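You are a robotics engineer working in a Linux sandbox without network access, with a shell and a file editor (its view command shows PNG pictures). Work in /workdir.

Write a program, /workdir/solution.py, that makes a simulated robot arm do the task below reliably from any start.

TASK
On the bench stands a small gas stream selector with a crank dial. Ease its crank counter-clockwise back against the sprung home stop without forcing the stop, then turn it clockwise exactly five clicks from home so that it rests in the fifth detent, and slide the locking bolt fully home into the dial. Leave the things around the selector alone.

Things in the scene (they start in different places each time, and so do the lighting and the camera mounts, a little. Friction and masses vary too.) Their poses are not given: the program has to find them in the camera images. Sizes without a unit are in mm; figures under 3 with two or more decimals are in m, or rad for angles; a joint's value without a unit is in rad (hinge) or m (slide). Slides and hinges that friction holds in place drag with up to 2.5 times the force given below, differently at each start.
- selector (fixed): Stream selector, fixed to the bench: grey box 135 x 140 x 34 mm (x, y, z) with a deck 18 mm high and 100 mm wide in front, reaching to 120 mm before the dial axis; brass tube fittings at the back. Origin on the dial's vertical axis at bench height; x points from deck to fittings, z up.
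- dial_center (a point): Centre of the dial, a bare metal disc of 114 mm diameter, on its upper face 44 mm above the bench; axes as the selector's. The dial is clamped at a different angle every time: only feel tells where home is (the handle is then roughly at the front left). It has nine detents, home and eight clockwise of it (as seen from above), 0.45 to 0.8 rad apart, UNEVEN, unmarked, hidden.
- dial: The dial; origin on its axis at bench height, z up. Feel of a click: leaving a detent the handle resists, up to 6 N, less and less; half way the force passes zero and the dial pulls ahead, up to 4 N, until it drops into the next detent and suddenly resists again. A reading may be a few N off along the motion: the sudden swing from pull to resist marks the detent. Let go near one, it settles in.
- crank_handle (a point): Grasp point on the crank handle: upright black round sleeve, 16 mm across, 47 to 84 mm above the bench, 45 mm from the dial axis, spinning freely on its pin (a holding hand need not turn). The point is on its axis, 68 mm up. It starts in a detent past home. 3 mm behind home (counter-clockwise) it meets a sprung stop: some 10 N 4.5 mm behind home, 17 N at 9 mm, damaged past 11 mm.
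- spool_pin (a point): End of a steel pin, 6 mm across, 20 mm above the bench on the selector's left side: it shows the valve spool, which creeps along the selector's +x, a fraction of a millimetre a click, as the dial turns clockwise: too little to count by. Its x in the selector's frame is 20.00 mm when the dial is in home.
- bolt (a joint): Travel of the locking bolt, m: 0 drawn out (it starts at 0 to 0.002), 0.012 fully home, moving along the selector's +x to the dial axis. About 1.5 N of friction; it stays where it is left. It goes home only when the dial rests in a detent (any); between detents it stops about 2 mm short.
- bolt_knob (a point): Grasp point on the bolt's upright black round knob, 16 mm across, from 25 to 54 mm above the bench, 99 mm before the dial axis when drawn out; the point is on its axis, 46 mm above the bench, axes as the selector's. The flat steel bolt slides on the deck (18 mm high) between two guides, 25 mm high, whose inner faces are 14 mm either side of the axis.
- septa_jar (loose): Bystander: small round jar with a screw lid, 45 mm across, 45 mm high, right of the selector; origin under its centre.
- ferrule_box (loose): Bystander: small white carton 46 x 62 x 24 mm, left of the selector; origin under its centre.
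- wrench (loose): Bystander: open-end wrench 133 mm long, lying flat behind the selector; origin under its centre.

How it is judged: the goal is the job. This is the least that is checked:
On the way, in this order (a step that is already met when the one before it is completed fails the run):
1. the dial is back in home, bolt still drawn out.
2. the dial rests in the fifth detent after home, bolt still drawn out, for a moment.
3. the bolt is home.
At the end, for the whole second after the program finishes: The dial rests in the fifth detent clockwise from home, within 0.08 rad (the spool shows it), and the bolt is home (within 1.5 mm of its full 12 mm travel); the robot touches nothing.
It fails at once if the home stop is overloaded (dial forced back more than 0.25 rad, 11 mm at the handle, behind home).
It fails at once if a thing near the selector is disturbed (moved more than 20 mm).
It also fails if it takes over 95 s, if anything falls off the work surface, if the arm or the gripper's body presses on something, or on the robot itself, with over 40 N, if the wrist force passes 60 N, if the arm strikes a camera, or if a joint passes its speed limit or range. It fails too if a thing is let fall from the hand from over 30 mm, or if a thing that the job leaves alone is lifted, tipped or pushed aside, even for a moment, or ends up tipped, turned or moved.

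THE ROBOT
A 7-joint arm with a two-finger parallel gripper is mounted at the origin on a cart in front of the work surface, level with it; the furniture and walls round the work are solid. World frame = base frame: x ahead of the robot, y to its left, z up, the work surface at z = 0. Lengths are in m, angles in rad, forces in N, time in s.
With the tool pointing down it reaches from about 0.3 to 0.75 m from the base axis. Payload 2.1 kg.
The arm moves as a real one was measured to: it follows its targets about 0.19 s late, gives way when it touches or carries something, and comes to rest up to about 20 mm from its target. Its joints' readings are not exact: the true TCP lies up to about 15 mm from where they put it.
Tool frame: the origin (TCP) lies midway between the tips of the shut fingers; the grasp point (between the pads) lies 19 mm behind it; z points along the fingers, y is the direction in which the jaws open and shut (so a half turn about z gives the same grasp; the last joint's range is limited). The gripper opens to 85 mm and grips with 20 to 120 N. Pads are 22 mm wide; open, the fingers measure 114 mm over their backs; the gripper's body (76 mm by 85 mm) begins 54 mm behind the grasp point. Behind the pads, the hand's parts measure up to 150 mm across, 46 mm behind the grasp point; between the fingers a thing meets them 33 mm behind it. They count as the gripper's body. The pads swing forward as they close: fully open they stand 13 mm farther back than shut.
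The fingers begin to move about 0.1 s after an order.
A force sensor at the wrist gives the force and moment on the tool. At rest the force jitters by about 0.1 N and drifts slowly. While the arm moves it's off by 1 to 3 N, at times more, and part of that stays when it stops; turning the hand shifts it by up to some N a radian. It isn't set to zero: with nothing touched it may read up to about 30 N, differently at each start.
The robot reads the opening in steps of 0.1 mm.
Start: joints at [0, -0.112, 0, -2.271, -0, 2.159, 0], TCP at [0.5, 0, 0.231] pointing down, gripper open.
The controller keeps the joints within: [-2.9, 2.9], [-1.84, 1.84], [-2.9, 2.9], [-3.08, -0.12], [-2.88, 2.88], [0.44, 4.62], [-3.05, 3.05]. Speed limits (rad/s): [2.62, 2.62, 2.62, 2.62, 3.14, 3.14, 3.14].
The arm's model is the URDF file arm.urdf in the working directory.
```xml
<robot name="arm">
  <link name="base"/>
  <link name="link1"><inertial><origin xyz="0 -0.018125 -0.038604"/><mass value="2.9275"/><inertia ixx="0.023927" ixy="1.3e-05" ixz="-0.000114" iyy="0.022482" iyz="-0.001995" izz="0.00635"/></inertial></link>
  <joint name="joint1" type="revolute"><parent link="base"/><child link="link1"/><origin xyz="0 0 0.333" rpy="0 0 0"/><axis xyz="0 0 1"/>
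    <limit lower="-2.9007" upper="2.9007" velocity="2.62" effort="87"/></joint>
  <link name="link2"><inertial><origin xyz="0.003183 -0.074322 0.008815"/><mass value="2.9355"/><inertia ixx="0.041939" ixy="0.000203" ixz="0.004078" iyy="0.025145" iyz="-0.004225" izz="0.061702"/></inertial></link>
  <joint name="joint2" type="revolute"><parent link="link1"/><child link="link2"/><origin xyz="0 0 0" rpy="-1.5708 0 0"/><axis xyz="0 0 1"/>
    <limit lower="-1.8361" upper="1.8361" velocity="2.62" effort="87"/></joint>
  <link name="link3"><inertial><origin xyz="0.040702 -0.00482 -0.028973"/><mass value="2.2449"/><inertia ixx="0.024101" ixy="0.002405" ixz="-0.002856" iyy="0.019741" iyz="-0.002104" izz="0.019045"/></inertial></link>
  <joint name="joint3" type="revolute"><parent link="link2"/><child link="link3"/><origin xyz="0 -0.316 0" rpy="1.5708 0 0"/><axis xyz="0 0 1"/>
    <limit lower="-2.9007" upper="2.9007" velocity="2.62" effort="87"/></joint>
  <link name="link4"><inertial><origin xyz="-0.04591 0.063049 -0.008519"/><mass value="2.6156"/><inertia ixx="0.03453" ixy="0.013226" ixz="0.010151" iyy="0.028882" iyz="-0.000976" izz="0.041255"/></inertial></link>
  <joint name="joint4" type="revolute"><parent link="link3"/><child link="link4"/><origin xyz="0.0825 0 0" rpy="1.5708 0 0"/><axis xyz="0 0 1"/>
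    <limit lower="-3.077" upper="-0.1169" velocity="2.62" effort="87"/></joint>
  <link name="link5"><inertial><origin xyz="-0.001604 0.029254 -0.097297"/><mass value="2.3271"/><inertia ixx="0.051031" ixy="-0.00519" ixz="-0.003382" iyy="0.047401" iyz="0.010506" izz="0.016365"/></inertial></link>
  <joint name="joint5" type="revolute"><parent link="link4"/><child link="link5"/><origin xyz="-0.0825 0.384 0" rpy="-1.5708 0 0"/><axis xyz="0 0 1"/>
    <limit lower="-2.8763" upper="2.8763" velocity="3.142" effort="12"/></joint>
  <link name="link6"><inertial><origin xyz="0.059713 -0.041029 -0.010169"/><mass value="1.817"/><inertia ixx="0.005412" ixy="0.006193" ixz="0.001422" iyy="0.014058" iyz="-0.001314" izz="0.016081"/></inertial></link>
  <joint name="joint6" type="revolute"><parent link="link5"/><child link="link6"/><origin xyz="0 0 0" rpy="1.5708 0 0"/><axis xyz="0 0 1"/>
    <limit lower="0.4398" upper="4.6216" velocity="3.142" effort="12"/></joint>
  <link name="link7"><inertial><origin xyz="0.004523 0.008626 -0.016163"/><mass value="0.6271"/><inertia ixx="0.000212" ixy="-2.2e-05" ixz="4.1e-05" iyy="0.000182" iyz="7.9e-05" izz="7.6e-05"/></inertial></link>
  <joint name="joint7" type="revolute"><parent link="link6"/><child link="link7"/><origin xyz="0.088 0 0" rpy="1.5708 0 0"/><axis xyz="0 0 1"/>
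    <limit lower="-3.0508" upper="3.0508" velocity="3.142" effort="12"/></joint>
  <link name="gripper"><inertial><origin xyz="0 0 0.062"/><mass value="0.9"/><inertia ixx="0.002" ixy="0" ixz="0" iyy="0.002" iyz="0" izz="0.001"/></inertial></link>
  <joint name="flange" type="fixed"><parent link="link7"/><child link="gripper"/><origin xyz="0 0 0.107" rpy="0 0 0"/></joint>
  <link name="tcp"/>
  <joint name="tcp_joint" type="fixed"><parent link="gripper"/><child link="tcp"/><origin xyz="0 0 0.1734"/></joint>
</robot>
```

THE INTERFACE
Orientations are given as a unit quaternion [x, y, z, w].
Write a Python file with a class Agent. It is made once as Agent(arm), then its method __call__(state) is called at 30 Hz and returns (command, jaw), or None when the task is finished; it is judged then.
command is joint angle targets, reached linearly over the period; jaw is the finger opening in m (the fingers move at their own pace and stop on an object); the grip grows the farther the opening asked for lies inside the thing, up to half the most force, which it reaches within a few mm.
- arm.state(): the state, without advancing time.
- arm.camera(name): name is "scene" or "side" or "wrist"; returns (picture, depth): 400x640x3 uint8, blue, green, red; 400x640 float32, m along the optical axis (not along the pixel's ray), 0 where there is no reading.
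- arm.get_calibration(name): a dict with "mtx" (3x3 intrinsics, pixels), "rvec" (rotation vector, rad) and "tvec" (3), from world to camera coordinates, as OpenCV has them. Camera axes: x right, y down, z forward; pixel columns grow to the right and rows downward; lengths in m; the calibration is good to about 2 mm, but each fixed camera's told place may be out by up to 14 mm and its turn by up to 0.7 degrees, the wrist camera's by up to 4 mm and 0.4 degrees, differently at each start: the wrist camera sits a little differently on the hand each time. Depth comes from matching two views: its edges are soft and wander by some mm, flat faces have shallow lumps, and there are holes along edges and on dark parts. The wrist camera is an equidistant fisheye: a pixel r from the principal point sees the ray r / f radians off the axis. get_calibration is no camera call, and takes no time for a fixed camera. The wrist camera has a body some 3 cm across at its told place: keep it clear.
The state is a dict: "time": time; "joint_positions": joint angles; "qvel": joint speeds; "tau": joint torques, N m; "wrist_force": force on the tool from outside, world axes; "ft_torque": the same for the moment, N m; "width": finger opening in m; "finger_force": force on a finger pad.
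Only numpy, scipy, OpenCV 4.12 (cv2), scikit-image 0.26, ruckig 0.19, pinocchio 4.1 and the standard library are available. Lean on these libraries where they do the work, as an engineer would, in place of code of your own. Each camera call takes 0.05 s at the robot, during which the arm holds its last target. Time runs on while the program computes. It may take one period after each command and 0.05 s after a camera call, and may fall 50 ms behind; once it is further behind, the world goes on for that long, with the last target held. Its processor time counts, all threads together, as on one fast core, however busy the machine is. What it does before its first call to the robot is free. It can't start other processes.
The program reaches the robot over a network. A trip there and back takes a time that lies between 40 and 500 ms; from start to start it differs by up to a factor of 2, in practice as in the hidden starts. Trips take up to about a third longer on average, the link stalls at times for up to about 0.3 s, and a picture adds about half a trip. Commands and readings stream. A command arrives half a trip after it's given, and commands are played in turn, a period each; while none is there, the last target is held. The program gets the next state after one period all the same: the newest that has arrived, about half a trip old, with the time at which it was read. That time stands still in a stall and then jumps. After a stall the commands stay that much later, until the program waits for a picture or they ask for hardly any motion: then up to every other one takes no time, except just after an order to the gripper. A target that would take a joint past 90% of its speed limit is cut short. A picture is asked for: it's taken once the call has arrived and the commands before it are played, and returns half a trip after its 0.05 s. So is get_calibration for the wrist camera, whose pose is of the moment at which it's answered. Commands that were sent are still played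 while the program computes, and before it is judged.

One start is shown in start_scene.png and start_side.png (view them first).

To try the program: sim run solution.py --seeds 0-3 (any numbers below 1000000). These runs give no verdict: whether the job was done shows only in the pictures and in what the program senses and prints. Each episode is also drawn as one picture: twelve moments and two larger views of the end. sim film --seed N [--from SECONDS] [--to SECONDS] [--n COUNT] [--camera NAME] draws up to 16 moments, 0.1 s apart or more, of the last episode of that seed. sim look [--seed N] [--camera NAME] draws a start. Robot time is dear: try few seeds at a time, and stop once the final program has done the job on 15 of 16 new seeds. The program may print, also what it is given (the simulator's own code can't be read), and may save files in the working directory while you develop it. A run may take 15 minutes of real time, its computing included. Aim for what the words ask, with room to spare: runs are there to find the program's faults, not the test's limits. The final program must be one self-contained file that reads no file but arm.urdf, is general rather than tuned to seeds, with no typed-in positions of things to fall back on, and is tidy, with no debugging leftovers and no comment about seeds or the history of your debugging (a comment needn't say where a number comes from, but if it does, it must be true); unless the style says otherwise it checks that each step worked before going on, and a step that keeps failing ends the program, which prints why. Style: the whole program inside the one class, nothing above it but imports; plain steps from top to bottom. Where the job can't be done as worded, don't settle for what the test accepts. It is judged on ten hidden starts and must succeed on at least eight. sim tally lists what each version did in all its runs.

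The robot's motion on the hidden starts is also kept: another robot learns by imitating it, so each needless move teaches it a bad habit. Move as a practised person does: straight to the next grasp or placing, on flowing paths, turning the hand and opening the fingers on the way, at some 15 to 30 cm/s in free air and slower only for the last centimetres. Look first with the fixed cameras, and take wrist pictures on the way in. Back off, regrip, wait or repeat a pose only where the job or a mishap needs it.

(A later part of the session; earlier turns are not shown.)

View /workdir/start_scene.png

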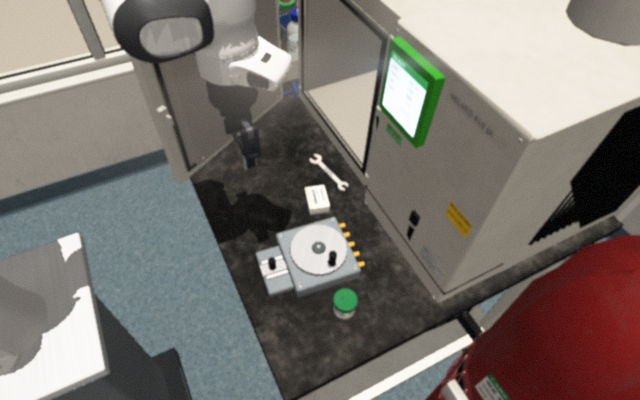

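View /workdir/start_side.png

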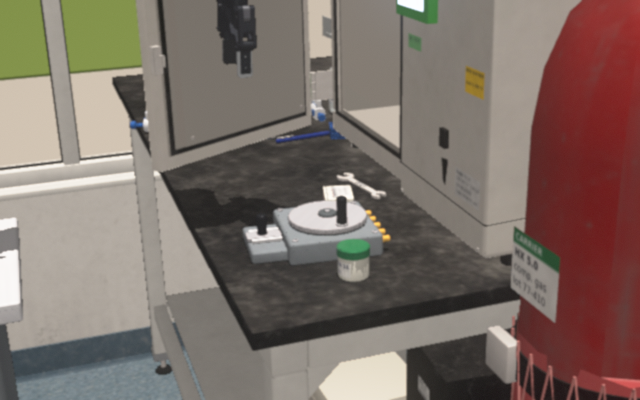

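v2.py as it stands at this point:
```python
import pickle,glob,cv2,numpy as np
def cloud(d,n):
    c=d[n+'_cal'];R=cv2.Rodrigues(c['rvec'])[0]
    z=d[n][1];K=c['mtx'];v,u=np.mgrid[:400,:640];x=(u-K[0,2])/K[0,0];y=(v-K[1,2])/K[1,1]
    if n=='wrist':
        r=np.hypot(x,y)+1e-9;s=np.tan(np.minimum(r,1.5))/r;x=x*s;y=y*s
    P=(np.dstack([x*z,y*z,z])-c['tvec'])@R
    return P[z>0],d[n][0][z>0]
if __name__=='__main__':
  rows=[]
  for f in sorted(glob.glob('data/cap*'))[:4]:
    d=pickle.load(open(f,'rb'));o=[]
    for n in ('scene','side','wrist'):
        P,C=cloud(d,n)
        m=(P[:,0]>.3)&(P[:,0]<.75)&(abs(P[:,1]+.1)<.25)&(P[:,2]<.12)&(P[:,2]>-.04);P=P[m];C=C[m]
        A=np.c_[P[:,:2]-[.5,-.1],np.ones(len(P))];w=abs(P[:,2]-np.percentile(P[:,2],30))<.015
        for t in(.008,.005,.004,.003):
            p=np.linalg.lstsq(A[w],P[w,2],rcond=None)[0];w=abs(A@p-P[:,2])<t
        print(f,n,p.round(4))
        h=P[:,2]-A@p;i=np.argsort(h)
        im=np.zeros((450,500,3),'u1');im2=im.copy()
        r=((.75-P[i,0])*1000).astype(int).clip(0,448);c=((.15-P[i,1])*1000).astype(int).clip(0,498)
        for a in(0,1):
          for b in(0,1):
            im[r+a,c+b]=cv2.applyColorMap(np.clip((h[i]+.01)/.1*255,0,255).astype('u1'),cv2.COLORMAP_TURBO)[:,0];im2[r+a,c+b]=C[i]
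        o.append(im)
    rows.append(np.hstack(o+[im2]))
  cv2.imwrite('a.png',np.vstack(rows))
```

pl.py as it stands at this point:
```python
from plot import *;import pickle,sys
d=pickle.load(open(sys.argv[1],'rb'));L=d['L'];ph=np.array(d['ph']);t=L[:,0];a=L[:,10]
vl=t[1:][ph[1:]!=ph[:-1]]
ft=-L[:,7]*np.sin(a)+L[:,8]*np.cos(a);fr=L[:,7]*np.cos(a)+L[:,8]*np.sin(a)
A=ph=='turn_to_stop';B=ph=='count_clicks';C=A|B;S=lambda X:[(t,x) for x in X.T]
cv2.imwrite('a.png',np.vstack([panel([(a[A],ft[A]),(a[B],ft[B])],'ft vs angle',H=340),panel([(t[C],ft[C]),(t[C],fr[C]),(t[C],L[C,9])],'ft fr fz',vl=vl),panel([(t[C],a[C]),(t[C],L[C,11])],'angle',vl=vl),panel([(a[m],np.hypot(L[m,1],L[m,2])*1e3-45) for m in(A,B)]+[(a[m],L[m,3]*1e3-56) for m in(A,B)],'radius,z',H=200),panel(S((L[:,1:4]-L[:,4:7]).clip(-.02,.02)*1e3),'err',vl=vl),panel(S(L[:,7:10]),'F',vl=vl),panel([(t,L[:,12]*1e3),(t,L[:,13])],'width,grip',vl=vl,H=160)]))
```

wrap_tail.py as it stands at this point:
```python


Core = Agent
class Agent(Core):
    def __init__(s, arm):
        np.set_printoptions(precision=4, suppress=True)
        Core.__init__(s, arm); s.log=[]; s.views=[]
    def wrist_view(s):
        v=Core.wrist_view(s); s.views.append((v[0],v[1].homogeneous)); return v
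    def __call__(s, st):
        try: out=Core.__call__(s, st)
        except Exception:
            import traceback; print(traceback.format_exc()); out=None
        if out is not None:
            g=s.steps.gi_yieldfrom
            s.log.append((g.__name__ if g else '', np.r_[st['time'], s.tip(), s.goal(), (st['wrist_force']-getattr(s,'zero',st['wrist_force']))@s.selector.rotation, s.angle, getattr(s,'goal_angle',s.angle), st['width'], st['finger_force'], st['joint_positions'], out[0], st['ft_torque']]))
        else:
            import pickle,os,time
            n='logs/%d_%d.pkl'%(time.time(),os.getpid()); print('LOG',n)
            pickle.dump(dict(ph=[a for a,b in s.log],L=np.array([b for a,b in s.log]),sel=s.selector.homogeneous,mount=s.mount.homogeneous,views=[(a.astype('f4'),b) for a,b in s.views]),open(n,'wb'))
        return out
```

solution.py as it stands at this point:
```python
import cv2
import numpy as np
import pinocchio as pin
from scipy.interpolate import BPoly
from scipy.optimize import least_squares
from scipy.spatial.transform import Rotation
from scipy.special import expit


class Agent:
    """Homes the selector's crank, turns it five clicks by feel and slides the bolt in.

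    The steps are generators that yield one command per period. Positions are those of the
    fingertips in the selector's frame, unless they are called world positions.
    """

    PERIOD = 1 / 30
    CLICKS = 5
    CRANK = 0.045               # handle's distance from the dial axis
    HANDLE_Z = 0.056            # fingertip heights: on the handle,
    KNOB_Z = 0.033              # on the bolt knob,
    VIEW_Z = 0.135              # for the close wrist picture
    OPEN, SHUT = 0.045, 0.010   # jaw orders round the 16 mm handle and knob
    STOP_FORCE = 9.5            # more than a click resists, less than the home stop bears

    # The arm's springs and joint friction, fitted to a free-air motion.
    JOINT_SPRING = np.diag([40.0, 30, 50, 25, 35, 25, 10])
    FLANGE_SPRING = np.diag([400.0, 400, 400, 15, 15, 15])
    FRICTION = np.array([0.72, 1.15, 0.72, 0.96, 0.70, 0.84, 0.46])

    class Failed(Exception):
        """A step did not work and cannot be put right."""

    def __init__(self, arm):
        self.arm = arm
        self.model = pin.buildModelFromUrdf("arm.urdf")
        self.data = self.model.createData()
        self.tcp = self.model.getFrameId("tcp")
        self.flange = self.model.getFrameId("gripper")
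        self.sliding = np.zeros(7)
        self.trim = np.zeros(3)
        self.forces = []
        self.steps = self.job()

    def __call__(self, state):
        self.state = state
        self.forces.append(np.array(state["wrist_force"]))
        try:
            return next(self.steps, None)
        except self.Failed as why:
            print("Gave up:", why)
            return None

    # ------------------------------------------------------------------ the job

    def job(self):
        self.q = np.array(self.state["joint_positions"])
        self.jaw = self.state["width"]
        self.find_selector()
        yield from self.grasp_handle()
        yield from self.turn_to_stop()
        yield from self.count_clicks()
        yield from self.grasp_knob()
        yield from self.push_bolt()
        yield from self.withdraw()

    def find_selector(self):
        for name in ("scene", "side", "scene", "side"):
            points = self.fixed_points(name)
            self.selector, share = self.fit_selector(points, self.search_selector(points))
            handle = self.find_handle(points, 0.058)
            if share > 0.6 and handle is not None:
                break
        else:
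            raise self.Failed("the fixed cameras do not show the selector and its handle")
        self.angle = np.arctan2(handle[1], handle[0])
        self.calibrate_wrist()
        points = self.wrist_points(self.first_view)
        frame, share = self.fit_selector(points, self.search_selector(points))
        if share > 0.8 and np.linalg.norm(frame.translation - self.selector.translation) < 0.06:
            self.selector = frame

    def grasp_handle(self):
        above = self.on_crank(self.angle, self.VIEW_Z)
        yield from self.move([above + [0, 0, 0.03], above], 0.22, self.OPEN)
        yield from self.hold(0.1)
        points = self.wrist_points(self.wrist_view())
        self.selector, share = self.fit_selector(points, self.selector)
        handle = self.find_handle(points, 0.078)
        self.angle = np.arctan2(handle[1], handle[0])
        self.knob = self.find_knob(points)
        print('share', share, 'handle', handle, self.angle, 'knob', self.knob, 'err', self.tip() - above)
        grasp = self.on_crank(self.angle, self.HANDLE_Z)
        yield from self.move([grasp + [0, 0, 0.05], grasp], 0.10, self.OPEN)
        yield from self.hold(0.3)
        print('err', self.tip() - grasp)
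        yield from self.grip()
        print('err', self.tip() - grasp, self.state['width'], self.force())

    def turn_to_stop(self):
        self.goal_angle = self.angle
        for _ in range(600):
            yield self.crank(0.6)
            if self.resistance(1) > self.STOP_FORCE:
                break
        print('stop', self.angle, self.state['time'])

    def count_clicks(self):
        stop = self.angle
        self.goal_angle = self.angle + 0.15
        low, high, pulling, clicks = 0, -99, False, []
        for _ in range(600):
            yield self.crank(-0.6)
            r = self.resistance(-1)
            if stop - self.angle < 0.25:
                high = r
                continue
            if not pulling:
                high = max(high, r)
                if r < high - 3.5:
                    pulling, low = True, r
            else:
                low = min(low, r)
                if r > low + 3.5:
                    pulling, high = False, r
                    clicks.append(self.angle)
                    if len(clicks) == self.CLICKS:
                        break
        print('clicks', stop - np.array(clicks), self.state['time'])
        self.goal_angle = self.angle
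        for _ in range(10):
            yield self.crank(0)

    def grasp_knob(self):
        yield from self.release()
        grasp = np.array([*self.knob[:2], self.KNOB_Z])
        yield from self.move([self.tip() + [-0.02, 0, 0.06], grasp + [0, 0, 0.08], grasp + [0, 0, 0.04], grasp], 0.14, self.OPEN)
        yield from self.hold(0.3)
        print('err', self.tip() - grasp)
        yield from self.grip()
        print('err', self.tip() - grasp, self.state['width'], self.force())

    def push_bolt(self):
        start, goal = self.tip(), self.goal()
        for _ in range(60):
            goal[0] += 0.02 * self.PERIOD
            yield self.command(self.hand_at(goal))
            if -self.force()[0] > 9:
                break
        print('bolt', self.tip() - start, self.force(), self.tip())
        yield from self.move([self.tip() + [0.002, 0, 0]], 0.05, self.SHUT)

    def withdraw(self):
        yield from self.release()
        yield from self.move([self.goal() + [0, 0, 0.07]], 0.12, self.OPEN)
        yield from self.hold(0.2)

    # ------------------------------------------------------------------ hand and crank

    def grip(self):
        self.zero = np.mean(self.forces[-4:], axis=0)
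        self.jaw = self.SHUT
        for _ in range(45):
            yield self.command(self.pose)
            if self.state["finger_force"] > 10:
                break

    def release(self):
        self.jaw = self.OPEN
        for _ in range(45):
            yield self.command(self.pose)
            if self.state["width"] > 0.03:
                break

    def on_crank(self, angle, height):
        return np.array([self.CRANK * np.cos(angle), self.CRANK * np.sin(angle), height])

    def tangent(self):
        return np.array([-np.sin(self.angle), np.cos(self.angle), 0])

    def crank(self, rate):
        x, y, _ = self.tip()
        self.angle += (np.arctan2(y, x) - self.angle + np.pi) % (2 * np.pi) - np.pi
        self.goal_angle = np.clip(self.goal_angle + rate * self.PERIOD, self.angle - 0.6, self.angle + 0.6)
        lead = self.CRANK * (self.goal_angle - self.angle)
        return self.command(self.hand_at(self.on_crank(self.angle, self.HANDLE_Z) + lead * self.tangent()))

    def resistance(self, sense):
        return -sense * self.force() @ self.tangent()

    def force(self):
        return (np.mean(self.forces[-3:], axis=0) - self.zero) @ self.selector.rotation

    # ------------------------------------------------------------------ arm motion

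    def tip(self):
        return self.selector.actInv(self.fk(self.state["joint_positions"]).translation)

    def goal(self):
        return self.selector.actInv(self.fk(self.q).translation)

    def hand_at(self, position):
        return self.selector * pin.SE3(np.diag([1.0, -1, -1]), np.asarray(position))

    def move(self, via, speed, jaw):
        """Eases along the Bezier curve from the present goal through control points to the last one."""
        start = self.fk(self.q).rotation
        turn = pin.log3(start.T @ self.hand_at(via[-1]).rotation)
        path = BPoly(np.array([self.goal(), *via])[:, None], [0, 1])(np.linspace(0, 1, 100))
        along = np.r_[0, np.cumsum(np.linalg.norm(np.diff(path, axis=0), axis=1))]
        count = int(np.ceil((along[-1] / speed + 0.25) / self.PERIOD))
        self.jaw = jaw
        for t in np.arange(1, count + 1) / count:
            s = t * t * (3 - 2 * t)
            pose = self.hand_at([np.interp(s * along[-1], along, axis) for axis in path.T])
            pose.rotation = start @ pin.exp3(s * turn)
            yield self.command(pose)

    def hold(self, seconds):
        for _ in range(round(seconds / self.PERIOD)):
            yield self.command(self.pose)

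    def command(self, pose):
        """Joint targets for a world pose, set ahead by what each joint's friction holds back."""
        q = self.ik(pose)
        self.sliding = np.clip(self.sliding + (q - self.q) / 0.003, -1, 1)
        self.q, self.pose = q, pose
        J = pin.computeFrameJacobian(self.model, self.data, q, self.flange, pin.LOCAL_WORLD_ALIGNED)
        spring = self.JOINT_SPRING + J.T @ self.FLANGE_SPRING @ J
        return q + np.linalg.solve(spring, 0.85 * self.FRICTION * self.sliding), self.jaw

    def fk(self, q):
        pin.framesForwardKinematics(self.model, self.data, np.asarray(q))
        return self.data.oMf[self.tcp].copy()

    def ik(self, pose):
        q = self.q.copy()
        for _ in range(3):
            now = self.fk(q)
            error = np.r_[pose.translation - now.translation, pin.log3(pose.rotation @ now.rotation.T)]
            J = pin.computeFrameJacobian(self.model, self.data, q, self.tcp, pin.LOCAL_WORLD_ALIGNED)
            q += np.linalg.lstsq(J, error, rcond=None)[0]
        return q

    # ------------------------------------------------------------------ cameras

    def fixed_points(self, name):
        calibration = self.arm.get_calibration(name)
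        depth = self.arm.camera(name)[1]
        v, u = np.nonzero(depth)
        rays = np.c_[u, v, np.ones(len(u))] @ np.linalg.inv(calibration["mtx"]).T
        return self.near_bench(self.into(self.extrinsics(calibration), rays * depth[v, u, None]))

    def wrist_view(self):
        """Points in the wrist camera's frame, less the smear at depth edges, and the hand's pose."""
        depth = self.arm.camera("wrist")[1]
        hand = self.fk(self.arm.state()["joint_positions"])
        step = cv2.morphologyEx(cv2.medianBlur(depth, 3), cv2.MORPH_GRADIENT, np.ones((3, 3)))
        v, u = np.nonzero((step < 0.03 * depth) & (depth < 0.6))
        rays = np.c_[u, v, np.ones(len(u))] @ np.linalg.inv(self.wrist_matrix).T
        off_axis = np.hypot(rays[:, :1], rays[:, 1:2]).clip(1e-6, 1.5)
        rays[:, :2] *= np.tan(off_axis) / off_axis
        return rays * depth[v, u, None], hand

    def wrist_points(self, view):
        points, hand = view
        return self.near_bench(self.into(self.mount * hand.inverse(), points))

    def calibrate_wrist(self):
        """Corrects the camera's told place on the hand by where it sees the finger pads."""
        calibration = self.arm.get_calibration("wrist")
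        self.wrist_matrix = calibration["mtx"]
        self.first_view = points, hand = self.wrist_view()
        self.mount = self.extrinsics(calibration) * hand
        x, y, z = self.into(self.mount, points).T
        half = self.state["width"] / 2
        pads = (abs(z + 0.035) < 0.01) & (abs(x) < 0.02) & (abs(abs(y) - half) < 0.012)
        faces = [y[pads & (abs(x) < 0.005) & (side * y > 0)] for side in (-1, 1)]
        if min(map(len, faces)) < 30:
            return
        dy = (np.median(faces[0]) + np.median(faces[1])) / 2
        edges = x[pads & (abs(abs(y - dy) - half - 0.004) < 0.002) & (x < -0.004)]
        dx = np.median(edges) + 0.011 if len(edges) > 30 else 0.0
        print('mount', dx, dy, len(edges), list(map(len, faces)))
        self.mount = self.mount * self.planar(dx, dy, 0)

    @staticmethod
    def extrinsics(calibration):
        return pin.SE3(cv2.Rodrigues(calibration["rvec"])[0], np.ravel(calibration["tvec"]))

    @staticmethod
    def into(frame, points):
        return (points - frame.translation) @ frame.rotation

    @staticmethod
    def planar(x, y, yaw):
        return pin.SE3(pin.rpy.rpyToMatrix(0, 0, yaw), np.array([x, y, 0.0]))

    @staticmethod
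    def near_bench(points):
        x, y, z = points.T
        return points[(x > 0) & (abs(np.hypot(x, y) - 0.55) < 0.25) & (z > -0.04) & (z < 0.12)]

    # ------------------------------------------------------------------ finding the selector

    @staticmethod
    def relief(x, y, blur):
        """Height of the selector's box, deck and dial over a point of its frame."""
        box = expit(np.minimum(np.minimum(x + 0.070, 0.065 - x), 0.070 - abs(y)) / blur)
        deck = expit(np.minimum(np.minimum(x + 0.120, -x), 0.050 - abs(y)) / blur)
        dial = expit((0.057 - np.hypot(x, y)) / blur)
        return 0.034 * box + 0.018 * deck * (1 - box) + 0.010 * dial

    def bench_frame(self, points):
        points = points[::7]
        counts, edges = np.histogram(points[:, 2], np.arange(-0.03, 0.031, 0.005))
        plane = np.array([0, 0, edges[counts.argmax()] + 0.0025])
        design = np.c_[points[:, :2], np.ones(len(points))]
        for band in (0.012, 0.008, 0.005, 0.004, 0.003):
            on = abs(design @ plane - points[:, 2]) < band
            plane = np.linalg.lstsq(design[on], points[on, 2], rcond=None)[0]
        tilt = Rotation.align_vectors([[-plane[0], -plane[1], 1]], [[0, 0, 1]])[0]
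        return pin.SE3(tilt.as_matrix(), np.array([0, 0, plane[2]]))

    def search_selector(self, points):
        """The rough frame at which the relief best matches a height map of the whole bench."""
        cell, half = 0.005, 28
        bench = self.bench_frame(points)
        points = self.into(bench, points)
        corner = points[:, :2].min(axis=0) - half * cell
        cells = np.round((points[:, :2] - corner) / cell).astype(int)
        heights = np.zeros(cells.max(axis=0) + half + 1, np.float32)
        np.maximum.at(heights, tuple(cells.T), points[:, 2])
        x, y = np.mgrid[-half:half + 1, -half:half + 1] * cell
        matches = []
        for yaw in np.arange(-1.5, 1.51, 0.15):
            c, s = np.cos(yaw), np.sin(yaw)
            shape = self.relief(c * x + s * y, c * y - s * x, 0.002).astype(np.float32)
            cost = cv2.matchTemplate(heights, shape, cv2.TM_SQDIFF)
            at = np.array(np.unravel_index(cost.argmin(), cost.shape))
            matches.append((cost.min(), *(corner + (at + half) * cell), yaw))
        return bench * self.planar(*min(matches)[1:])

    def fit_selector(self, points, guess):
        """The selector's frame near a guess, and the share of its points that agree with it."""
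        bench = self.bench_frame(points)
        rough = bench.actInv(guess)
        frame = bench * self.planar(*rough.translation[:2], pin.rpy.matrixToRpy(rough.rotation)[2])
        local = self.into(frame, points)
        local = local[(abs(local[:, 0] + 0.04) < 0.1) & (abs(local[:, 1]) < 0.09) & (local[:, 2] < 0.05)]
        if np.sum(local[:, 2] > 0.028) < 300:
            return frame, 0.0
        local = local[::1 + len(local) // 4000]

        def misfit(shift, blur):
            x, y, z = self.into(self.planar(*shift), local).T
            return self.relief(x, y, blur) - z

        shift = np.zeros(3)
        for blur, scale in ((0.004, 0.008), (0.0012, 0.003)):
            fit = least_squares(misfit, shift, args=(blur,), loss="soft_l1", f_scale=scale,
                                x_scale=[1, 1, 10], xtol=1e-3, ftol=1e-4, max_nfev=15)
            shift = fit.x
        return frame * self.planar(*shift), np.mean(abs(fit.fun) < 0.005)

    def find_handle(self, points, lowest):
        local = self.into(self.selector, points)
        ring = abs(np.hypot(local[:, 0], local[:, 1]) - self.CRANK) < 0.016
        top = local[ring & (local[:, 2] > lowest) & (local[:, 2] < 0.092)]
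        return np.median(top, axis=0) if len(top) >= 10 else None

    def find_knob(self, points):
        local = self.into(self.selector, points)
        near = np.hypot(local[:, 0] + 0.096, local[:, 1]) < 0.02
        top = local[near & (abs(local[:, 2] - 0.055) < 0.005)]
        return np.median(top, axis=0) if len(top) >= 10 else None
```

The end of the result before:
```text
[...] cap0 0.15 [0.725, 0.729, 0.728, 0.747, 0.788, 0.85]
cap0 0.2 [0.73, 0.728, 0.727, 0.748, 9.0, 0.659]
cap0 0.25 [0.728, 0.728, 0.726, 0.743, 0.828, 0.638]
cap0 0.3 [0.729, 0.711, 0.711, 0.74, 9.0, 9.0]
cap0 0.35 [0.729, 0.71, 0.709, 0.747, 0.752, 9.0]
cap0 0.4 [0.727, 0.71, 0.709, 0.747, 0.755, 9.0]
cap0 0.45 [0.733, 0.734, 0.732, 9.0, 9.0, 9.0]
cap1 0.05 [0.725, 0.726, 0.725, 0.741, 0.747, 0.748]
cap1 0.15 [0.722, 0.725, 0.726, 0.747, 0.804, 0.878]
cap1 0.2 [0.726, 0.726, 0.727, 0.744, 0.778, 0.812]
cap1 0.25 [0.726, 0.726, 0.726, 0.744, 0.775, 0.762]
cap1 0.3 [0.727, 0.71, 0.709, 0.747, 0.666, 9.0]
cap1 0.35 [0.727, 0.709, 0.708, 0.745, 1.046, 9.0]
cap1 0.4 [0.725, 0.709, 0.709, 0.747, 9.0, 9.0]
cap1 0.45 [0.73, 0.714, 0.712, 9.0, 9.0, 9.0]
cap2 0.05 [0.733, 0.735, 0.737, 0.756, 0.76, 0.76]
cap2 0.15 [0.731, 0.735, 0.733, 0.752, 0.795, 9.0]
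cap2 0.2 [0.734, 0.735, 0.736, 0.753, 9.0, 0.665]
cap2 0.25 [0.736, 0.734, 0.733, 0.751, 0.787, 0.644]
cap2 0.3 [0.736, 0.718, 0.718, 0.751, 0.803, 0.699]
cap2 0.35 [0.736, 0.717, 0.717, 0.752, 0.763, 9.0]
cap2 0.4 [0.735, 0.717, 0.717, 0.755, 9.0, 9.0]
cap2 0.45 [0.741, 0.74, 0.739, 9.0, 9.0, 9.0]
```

```bash
cd /workdir; cat > t5.py <<'E'
from v2 import *
o=[]
for f in sorted(glob.glob('data/cap*'))[:3]:
    d=pickle.load(open(f,'rb'));P,C=cloud(d,'scene')
    m=(abs(P[:,0]-.5)<.16)&(abs(P[:,1])<.16)&(P[:,2]>.3)&(P[:,2]<.56);P=P[m];C=C[m]
    im=np.full((640,640,3),255,'u1')
    for k in range(0,640,40): im[k]=220;im[:,k]=220
    for p,c in zip(P,cv2.applyColorMap(((P[:,2]-.3)/.26*255).astype('u1'),cv2.COLORMAP_TURBO)[:,0]): cv2.circle(im,(int(320-p[1]*2000),int(320-(p[0]-.5)*2000)),1,c.tolist(),-1)
    cv2.circle(im,(320,320),5,(0,0,0));o.append(im)
cv2.imwrite('a.png',np.hstack(o))
E
python t5.py
```

View /workdir/a.png

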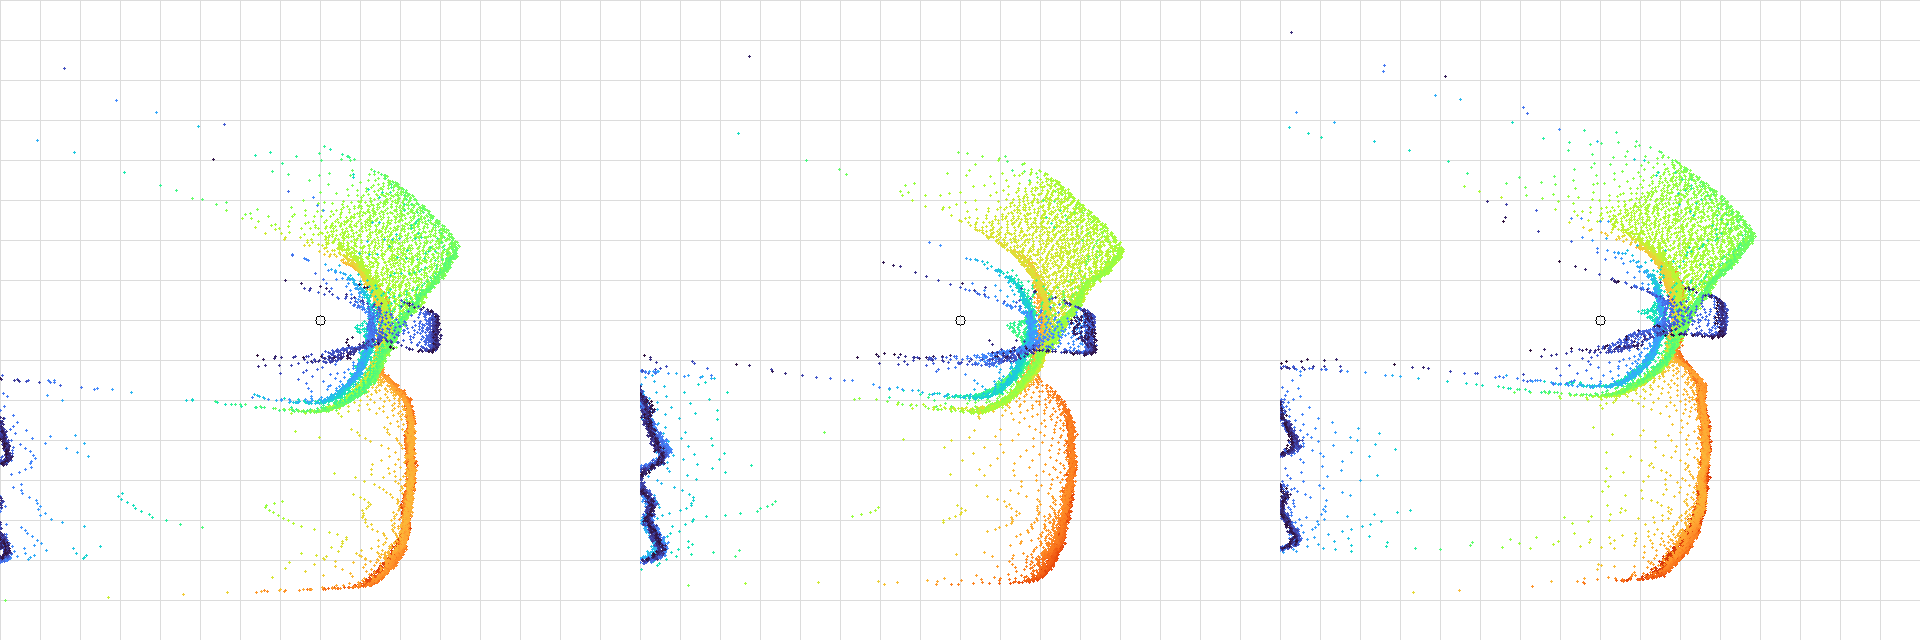

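```bash
cd /workdir; python - <<'E'
s=open('solution.py').read()
head=s[:s.index('    PERIOD = 1 / 30')]
tail=s[s.index('    # ------------------------------------------------------------------ cameras'):]
mid='''    PERIOD = 1 / 30
    CLICKS = 5
    CRANK = 0.045               # the handle's distance from the dial axis
    HANDLE_Z = 0.056            # fingertip height on the handle
    KNOB_Z = 0.034              # fingertip height on the bolt knob, clear of the guides
    VIEW_Z = 0.130              # fingertip height for the close wrist picture
    CRANK_YAW = -0.5            # world yaw of the hand that keeps the wrist's housing off the back wall
    OPEN, SHUT = 0.045, 0.010   # jaw orders for the 16 mm handle and knob
    TURN_RATE = 0.6             # rad/s
    CRANK_SPRING = 22.0         # N of drive for each rad that the handle is behind its goal
    MOST_DRIVE = 14.5           # N, well below what damages the home stop
    STOP_FORCE = 10.5           # N, more than a click resists
    CLICK_SWING = 3.5           # N, rise of the resistance that marks a detent

    # The arm's springs, dampers and joint friction, estimated from a motion in free air.
    JOINT_SPRING = np.diag([40.0, 30, 50, 25, 35, 25, 10])
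    JOINT_DAMPER = np.diag([4.0, 6, 5, 5, 3, 2, 1])
    FLANGE_SPRING = np.diag([400.0, 400, 400, 15, 15, 15])
    FLANGE_DAMPER = np.diag([37.0, 37, 37, 2, 2, 2])
    FRICTION = np.array([0.72, 1.15, 0.72, 0.96, 0.70, 0.84, 0.46])

    class Failed(Exception):
        """A step did not work and cannot be put right."""

    def __init__(self, arm):
        self.arm = arm
        self.model = pin.buildModelFromUrdf("arm.urdf")
        self.data = self.model.createData()
        self.tcp = self.model.getFrameId("tcp")
        self.flange = self.model.getFrameId("gripper")
        self.state = None
        self.forces = []
        self.velocity = np.zeros(7)
        self.sliding = np.zeros(7)
        self.sag = np.zeros(3)
        self.steps = self.job()

    def __call__(self, state):
        self.fresh = self.state is None or state["time"] > self.state["time"]
        self.state = state
        if self.fresh:
            self.forces.append(np.array(state["wrist_force"]))
        try:
            return next(self.steps, None)
        except self.Failed as why:
            print("Gave up:", why)
            return None

    # ------------------------------------------------------------------ the job

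    def job(self):
        self.q = np.array(self.state["joint_positions"])
        self.find_selector()
        yield from self.grasp_handle()
        yield from self.set_dial()
        yield from self.grasp_knob()
        yield from self.push_bolt()
        yield from self.withdraw()

    def find_selector(self):
        for name in ("scene", "side", "scene", "side"):
            points = self.fixed_points(name)
            frame, share = self.fit_selector(points, self.search_selector(points))
            handle = self.find_handle(self.into(frame, points), 0.058)
            if share > 0.6 and handle is not None:
                break
        else:
            raise self.Failed("the fixed cameras do not show the selector and its handle")
        self.angle = np.arctan2(handle[1], handle[0])
        points, hand = self.calibrate_wrist()
        seen, share = self.fit_selector(points, self.search_selector(points))
        if share > 0.8 and np.linalg.norm(seen.translation - frame.translation) < 0.06:
            frame = seen
        self.adopt(frame, hand)
        self.yaw = self.CRANK_YAW - pin.rpy.matrixToRpy(frame.rotation)[2]

    def grasp_handle(self):
        view = self.on_crank(self.VIEW_Z) - 0.015 * self.forward()
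        yield from self.move([view + [0, 0, 0.03], view], 0.22)
        yield from self.settle(view)
        points, hand = self.wrist_view()
        frame, share = self.fit_selector(points, self.selector)
        handle = self.find_handle(self.into(frame, points), 0.078)
        self.adopt(frame, hand)
        self.angle = np.arctan2(handle[1], handle[0])
        self.knob = self.find_knob(self.into(frame, points))
        print('share', share, 'handle', handle, self.angle, 'knob', self.knob, 'sag', self.sag)
        grasp = self.on_crank(self.HANDLE_Z)
        yield from self.move([grasp + [0, 0, 0.06], grasp + [0, 0, 0.03], grasp], 0.12)
        yield from self.settle(grasp)
        print('err', self.tip() - grasp)
        yield from self.grip()
        print('err', self.tip() - grasp, self.state['width'], self.force())
        self.axis = self.tip() - self.on_crank(0)

    def set_dial(self):
        self.goal_angle = self.angle
        yield from self.turn_to_stop()
        yield from self.count_clicks()

    def turn_to_stop(self):
        for _ in range(600):
            yield self.crank(self.TURN_RATE)
            if self.resistance(1) > self.STOP_FORCE:
                break
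        print('stop', self.angle, self.state['time'])

    def count_clicks(self):
        detents = [self.angle - 0.11]
        self.goal_angle = self.angle
        floor = np.inf
        for _ in range(900):
            past = detents[-1] - self.angle
            last_leg = len(detents) == self.CLICKS and past > 0.1
            before = self.angle
            yield self.crank(-self.TURN_RATE * (0.5 if last_leg else 1))
            resistance, turned = self.resistance(-1), before - self.angle
            if past < 0.25:
                continue
            if turned > 0.004:
                floor = min(floor - 5 * turned, resistance)
            if resistance > floor + self.CLICK_SWING:
                detents.append(self.angle)
                floor = np.inf
                if len(detents) > self.CLICKS:
                    break
        print('clicks', -np.diff(detents), detents[-1], self.state['time'])
        self.goal_angle = detents[-1]
        for _ in range(10):
            yield self.crank(0)
        print('rest', self.angle, self.force())

    def grasp_knob(self):
        yield from self.release()
        grasp = np.array([*self.knob[:2], self.KNOB_Z])
        clear = self.tip() - 0.02 * self.forward() + [0, 0, 0.065]
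        self.yaw = 0.0
        yield from self.move([clear, grasp + [0, 0, 0.09], grasp + [0, 0, 0.05], grasp], 0.16)
        yield from self.settle(grasp)
        print('err', self.tip() - grasp)
        yield from self.grip()
        print('err', self.tip() - grasp, self.state['width'], self.force())

    def push_bolt(self):
        start = self.tip()
        goal = start.copy()
        for _ in range(90):
            goal[0] = min(goal[0] + 0.025 * self.PERIOD * self.fresh, self.tip()[0] + 0.028)
            yield self.command(self.hand_at(goal))
            if -self.force()[0] > 8:
                break
        print('bolt', self.tip() - start, self.force(), self.tip())
        yield from self.move([self.tip() + [0.003, 0, 0]], 0.2)

    def withdraw(self):
        yield from self.release()
        above = self.goal() + [0, 0, 0.07]
        yield from self.move([above], 0.15)
        yield from self.settle(above)
        points, hand = self.wrist_view()
        frame, share = self.fit_selector(points, self.selector)
        print('end', share, self.find_knob(self.into(frame, points)))

    # ------------------------------------------------------------------ hand and crank

    def grip(self):
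        self.zero = np.median(self.forces[-5:], axis=0)
        self.jaw = self.SHUT
        held = 0
        for _ in range(60):
            yield self.command(self.pose)
            held += self.fresh and self.state["finger_force"] > 20
            if held == 3:
                break

    def release(self):
        self.jaw = self.OPEN
        for _ in range(60):
            yield self.command(self.pose)
            if self.state["width"] > 0.02:
                return
        raise self.Failed("the fingers do not open")

    def on_crank(self, height):
        return np.array([self.CRANK * np.cos(self.angle), self.CRANK * np.sin(self.angle), height])

    def tangent(self):
        return np.array([-np.sin(self.angle), np.cos(self.angle), 0])

    def forward(self):
        return np.array([np.cos(self.yaw), np.sin(self.yaw), 0])

    def crank(self, rate):
        """One period of turning: a limited force along the circle pulls the handle after a moving goal."""
        x, y, _ = self.tip() - self.axis
        self.angle += (np.arctan2(y, x) - self.angle + np.pi) % (2 * np.pi) - np.pi
        most = self.MOST_DRIVE / self.CRANK_SPRING
        lead = np.clip(self.goal_angle + rate * self.PERIOD * self.fresh - self.angle, -most, most)
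        self.goal_angle = self.angle + lead
        along = self.selector.rotation @ self.tangent()
        J = self.jacobian(self.q, self.tcp)
        joint_rates = np.linalg.pinv(J)[:, :3] @ along
        self.sliding = np.tanh(joint_rates / 0.3) * np.tanh(lead / 0.1)
        self.pose = self.hand_at(self.axis + self.on_crank(0))
        self.q = self.ik(self.pose)
        return self.targets(J[:3].T @ along * self.CRANK_SPRING * lead)

    def resistance(self, sense):
        return -sense * self.force() @ self.tangent()

    def force(self):
        return (np.median(self.forces[-3:], axis=0) - self.zero) @ self.selector.rotation

    # ------------------------------------------------------------------ arm motion

    def tip(self):
        return self.selector.actInv(self.fk(self.state["joint_positions"]).translation)

    def goal(self):
        return self.selector.actInv(self.fk(self.q).translation)

    def hand_at(self, position):
        down = pin.rpy.rpyToMatrix(np.pi, 0, self.yaw)
        return pin.SE3(self.upright @ down, self.selector.act(np.asarray(position)))

    def move(self, via, speed):
        """Eases along the Bezier curve from the present goal, by its control points, to the last one."""
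        start = self.fk(self.q).rotation
        turn = pin.log3(start.T @ self.hand_at(via[-1]).rotation)
        curve = BPoly(np.array([self.goal(), *via])[:, None], [0, 1])
        steps = np.linspace(0, 1, 200)
        along = np.r_[0, np.cumsum(np.linalg.norm(np.diff(curve(steps), axis=0), axis=1))]
        count = int(np.ceil((along[-1] / speed + 0.25) / self.PERIOD))
        self.velocity = np.zeros(7)
        for t in np.arange(1, count + 1) / count:
            s = t ** 3 * (10 - 15 * t + 6 * t * t)
            pose = self.hand_at(curve(np.interp(s * along[-1], along, steps)))
            pose.rotation = start @ pin.exp3(s * turn)
            yield self.command(pose, flowing=True)

    def settle(self, position):
        for _ in range(45):
            yield self.command(self.pose)
            speed = np.linalg.norm(self.jacobian(self.q, self.tcp)[:3] @ self.state["qvel"])
            if speed < 0.012 and np.linalg.norm(self.tip() - position) < 0.012:
                break
        print('settle', _, self.tip() - position)

    def command(self, pose, flowing=False):
        """Targets for a world pose; in a flowing move they also make up for damping and inertia."""
        q = self.ik(pose)
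        step = q - self.q
        self.q, self.pose = q, pose
        self.sliding = np.clip(self.sliding + step / 0.003, -1, 1)
        if not flowing:
            return self.targets(0)
        velocity = step / self.PERIOD
        acceleration = (velocity - self.velocity) / self.PERIOD
        self.velocity = velocity
        J = self.jacobian(q, self.flange)
        damper = self.JOINT_DAMPER + J.T @ self.FLANGE_DAMPER @ J
        return self.targets(damper @ velocity + pin.crba(self.model, self.data, q) @ acceleration)

    def targets(self, torque):
        """The joint goal, set ahead so that the arm's springs give a torque and overcome friction."""
        J = self.jacobian(self.q, self.flange)
        spring = self.JOINT_SPRING + J.T @ self.FLANGE_SPRING @ J
        return self.q + np.linalg.solve(spring, torque + 0.85 * self.FRICTION * self.sliding), self.jaw

    def jacobian(self, q, frame):
        return pin.computeFrameJacobian(self.model, self.data, q, frame, pin.LOCAL_WORLD_ALIGNED).copy()

    def fk(self, q):
        pin.framesForwardKinematics(self.model, self.data, np.asarray(q))
        return self.data.oMf[self.tcp].copy()

    def ik(self, pose):
        q = self.q.copy()
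        for _ in range(3):
            now = self.fk(q)
            error = np.r_[pose.translation - now.translation, pin.log3(pose.rotation @ now.rotation.T)]
            q += np.linalg.lstsq(self.jacobian(q, self.tcp), error, rcond=None)[0]
        return q

'''
mid=mid.replace("        self.find_selector()\n","        self.jaw = self.OPEN\n        self.find_selector()\n")
a=tail.index('    def wrist_view');b=tail.index('    @staticmethod\n    def extrinsics')
tail=tail[:a]+'''    def wrist_cloud(self):
        """Points in the wrist camera's frame, less the smear at depth edges, and the hand's world pose."""
        depth = self.arm.camera("wrist")[1]
        state = self.arm.state()
        hand = self.fk(state["joint_positions"] - 0.05 * np.asarray(state["qvel"]))
        step = cv2.morphologyEx(cv2.medianBlur(depth, 3), cv2.MORPH_GRADIENT, np.ones((3, 3)))
        v, u = np.nonzero((step < 0.03 * depth) & (depth < 0.6))
        rays = np.c_[u, v, np.ones(len(u))] @ np.linalg.inv(self.wrist_matrix).T
        off_axis = np.hypot(rays[:, :1], rays[:, 1:2]).clip(1e-6, 1.5)
        rays[:, :2] *= np.tan(off_axis) / off_axis
        return rays * depth[v, u, None], hand

    def wrist_view(self, cloud=None):
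        points, hand = cloud or self.wrist_cloud()
        return self.near_bench(self.into(self.mount * hand.inverse(), points)), hand

    def calibrate_wrist(self):
        """Takes a first wrist view and corrects the camera's told place by where it sees the pads."""
        calibration = self.arm.get_calibration("wrist")
        self.wrist_matrix = calibration["mtx"]
        points, hand = self.wrist_cloud()
        self.mount = self.extrinsics(calibration) * hand
        x, y, z = self.into(self.mount, points).T
        half = self.state["width"] / 2
        pads = (abs(z + 0.035) < 0.01) & (abs(x) < 0.02) & (abs(abs(y) - half) < 0.012)
        faces = [y[pads & (abs(x) < 0.005) & (side * y > 0)] for side in (-1, 1)]
        if min(map(len, faces)) > 30:
            dy = (np.median(faces[0]) + np.median(faces[1])) / 2
            flanks = x[pads & (abs(abs(y - dy) - half - 0.004) < 0.002) & (x < -0.004)]
            dx = np.median(flanks) + 0.011 if len(flanks) > 30 else 0.0
            print('mount', dx, dy, len(flanks), list(map(len, faces)))
            self.mount = self.mount * self.planar(dx, dy, 0)
        return self.wrist_view((points, hand))

    def adopt(self, frame, hand):
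        """Works from now on in a frame seen from the hand. The bench is level, so the tilt it
        is seen with is the hand's own: it goes into the hand's orientation, not into its paths."""
        level = pin.rpy.rpyToMatrix(0, 0, pin.rpy.matrixToRpy(frame.rotation)[2])
        self.selector = pin.SE3(level, hand.translation - level @ frame.actInv(hand.translation))
        self.upright = frame.rotation.copy()

'''+tail[b:]
tail=tail.replace('''def find_handle(self, points, lowest):
        local = self.into(self.selector, points)
''','''def find_handle(self, local, lowest):
''').replace('''def find_knob(self, points):
        local = self.into(self.selector, points)
''','''def find_knob(self, local):
''').replace("local[:, 0] + 0.096","local[:, 0] + 0.093")
open('solution.py','w').write(head+mid+tail)
w=open('wrap_tail.py').read().replace('wrist_view','wrist_cloud').replace("g=s.steps.gi_yieldfrom\n","g=s.steps.gi_yieldfrom\n            if g and g.__name__=='set_dial' and g.gi_yieldfrom: g=g.gi_yieldfrom\n")
open('wrap_tail.py','w').write(w)
E
cat solution.py wrap_tail.py > dev.py; sim run dev.py --seeds 0-2; python pl.py $(ls -t logs/*|head -1); ls -t logs|head -1
```

View /workdir/a.png

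```text
seed 0: ran (24.41 s, 0.06 s of it while the program computed)
  peaks (forces smoothed over 0.04 s; joint_speed as a share of its limit): {'wrist_N': 12.54, 'joint_speed': 0.36}
  printed:
    mount 0.0021549885219506026 -0.002134801692177137 353 [248, 182]
    settle 2 [ 0.0009 -0.0009 -0.0058]
    share 0.9440086556667568 handle [ 0.0129 -0.0411  0.0856] -1.266910217249489 knob [-0.0966 -0.0013  0.0541] sag [0. 0. 0.]
    settle 2 [-0.0009 -0.0002 -0.006 ]
    err [-0.0009 -0.0002 -0.006 ]
    err [ 0.0016  0.0017 -0.0048] 0.014478000000000001 [-0.991  -1.1021  3.7041]
    stop 2.4954821577165633 10.8083
    clicks [0.6259 0.502  0.7557 0.5945 0.6738] -0.7663399893833591 17.3083
    rest -0.7616953529060764 [0.2332 0.7749 3.513 ]
    settle 1 [-0.0032  0.0002 -0.0052]
    err [-0.0032  0.0002 -0.0052]
    err [-0.0029  0.0056 -0.0049] 0.013680000000000001 [-2.4561  2.9574  4.1924]
    bolt [ 0.0111 -0.0003  0.0002] [-8.2412 -1.2077  6.556 ] [-0.0884  0.004   0.0293]
    settle 8 [-0.0008  0.0005 -0.0057]
    end 0.9085350318471338 [-0.0876 -0.0007  0.0536]
    LOG logs/1799214002_1353.pkl
seed 1: ran (18.86 s, 0.05 s of it while the program computed)
  peaks (forces smoothed over 0.04 s; joint_speed as a share of its limit): {'wrist_N': 12.88, 'joint_speed': 0.46}
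  printed:
    mount 0.0014422416487094233 0.0019063354505908375 343 [278, 225]
    settle 3 [ 0.0016  0.0005 -0.0075]
    share 0.9255672385168788 handle [-0.0004  0.0464  0.0852] 1.5795332396458817 knob [-0.0983  0.002   0.0536] sag [0. 0. 0.]
    settle 2 [-0.      0.0009 -0.0059]
    err [-0.      0.0009 -0.0059]
    err [ 0.0013  0.0015 -0.0057] 0.014478000000000001 [-0.2358  1.2335  2.5178]
    stop 2.6226101850256844 5.5833
    clicks [0.6244 0.5037 0.7621 0.6151 0.6894] -0.6820474776149146 12.0583
    rest -0.6730236434421815 [-1.7559  0.7032  5.8572]
    settle 0 [-0.0028  0.0021 -0.0051]
    err [-0.0028  0.0021 -0.0051]
    err [-0.0025  0.0002 -0.0049] 0.013566 [0.4037 1.5561 2.4219]
    bolt [ 0.0111 -0.0003  0.0001] [-8.3121  0.2613  5.6803] [-0.0897  0.0018  0.0292]
    settle 3 [ 0.0001  0.0004 -0.0016]
    end 0.9069707178025396 [-0.0889 -0.0006  0.0535]
    LOG logs/1799213998_1354.pkl
seed 2: ran (24.8 s, 0.07 s of it while the program computed)
  peaks (forces smoothed over 0.04 s; joint_speed as a share of its limit): {'wrist_N': 12.83, 'joint_speed': 0.35}
  printed:
    mount 0.002800900913151166 -0.0011991404432025454 347 [230, 267]
    settle 2 [ 0.0008 -0.0011 -0.0058]
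    share 0.9464330413016271 handle [ 0.0016 -0.0446  0.0854] -1.534988038358574 knob [-0.0982 -0.0001  0.0538] sag [0. 0. 0.]
    settle 2 [-0.0006 -0.0002 -0.0059]
    err [-0.0006 -0.0002 -0.0059]
    err [ 0.001   0.0012 -0.0054] 0.014592 [ 1.5355 -0.71    1.0714]
    stop 2.393172107594881 11.0833
    clicks [0.6188 0.5077 0.7536 0.634  0.6517] -0.8826284271588705 17.5417
    rest -0.8775965519443152 [0.4757 0.8649 3.4706]
    settle 6 [-0.0037  0.0005 -0.0054]
    err [-0.0037  0.0005 -0.0054]
    err [-0.003   0.0039 -0.0051] 0.013680000000000001 [-1.2056 -2.8777  3.5862]
    bolt [ 0.0113 -0.0005  0.0003] [-8.1272 -1.7411  6.4176] [-0.0899  0.0033  0.0292]
    settle 5 [ 0.      0.0006 -0.0014]
    end 0.9037800687285223 [-0.0888  0.0008  0.0535]
    LOG logs/1799214003_1355.pkl
seed 0 drawn, picture: /workdir/pics/film_11_0.png
seed 1 drawn, picture: /workdir/pics/film_11_1.png
seed 2 drawn, picture: /workdir/pics/film_11_2.png
3 run
1799214003_1355.pkl
```

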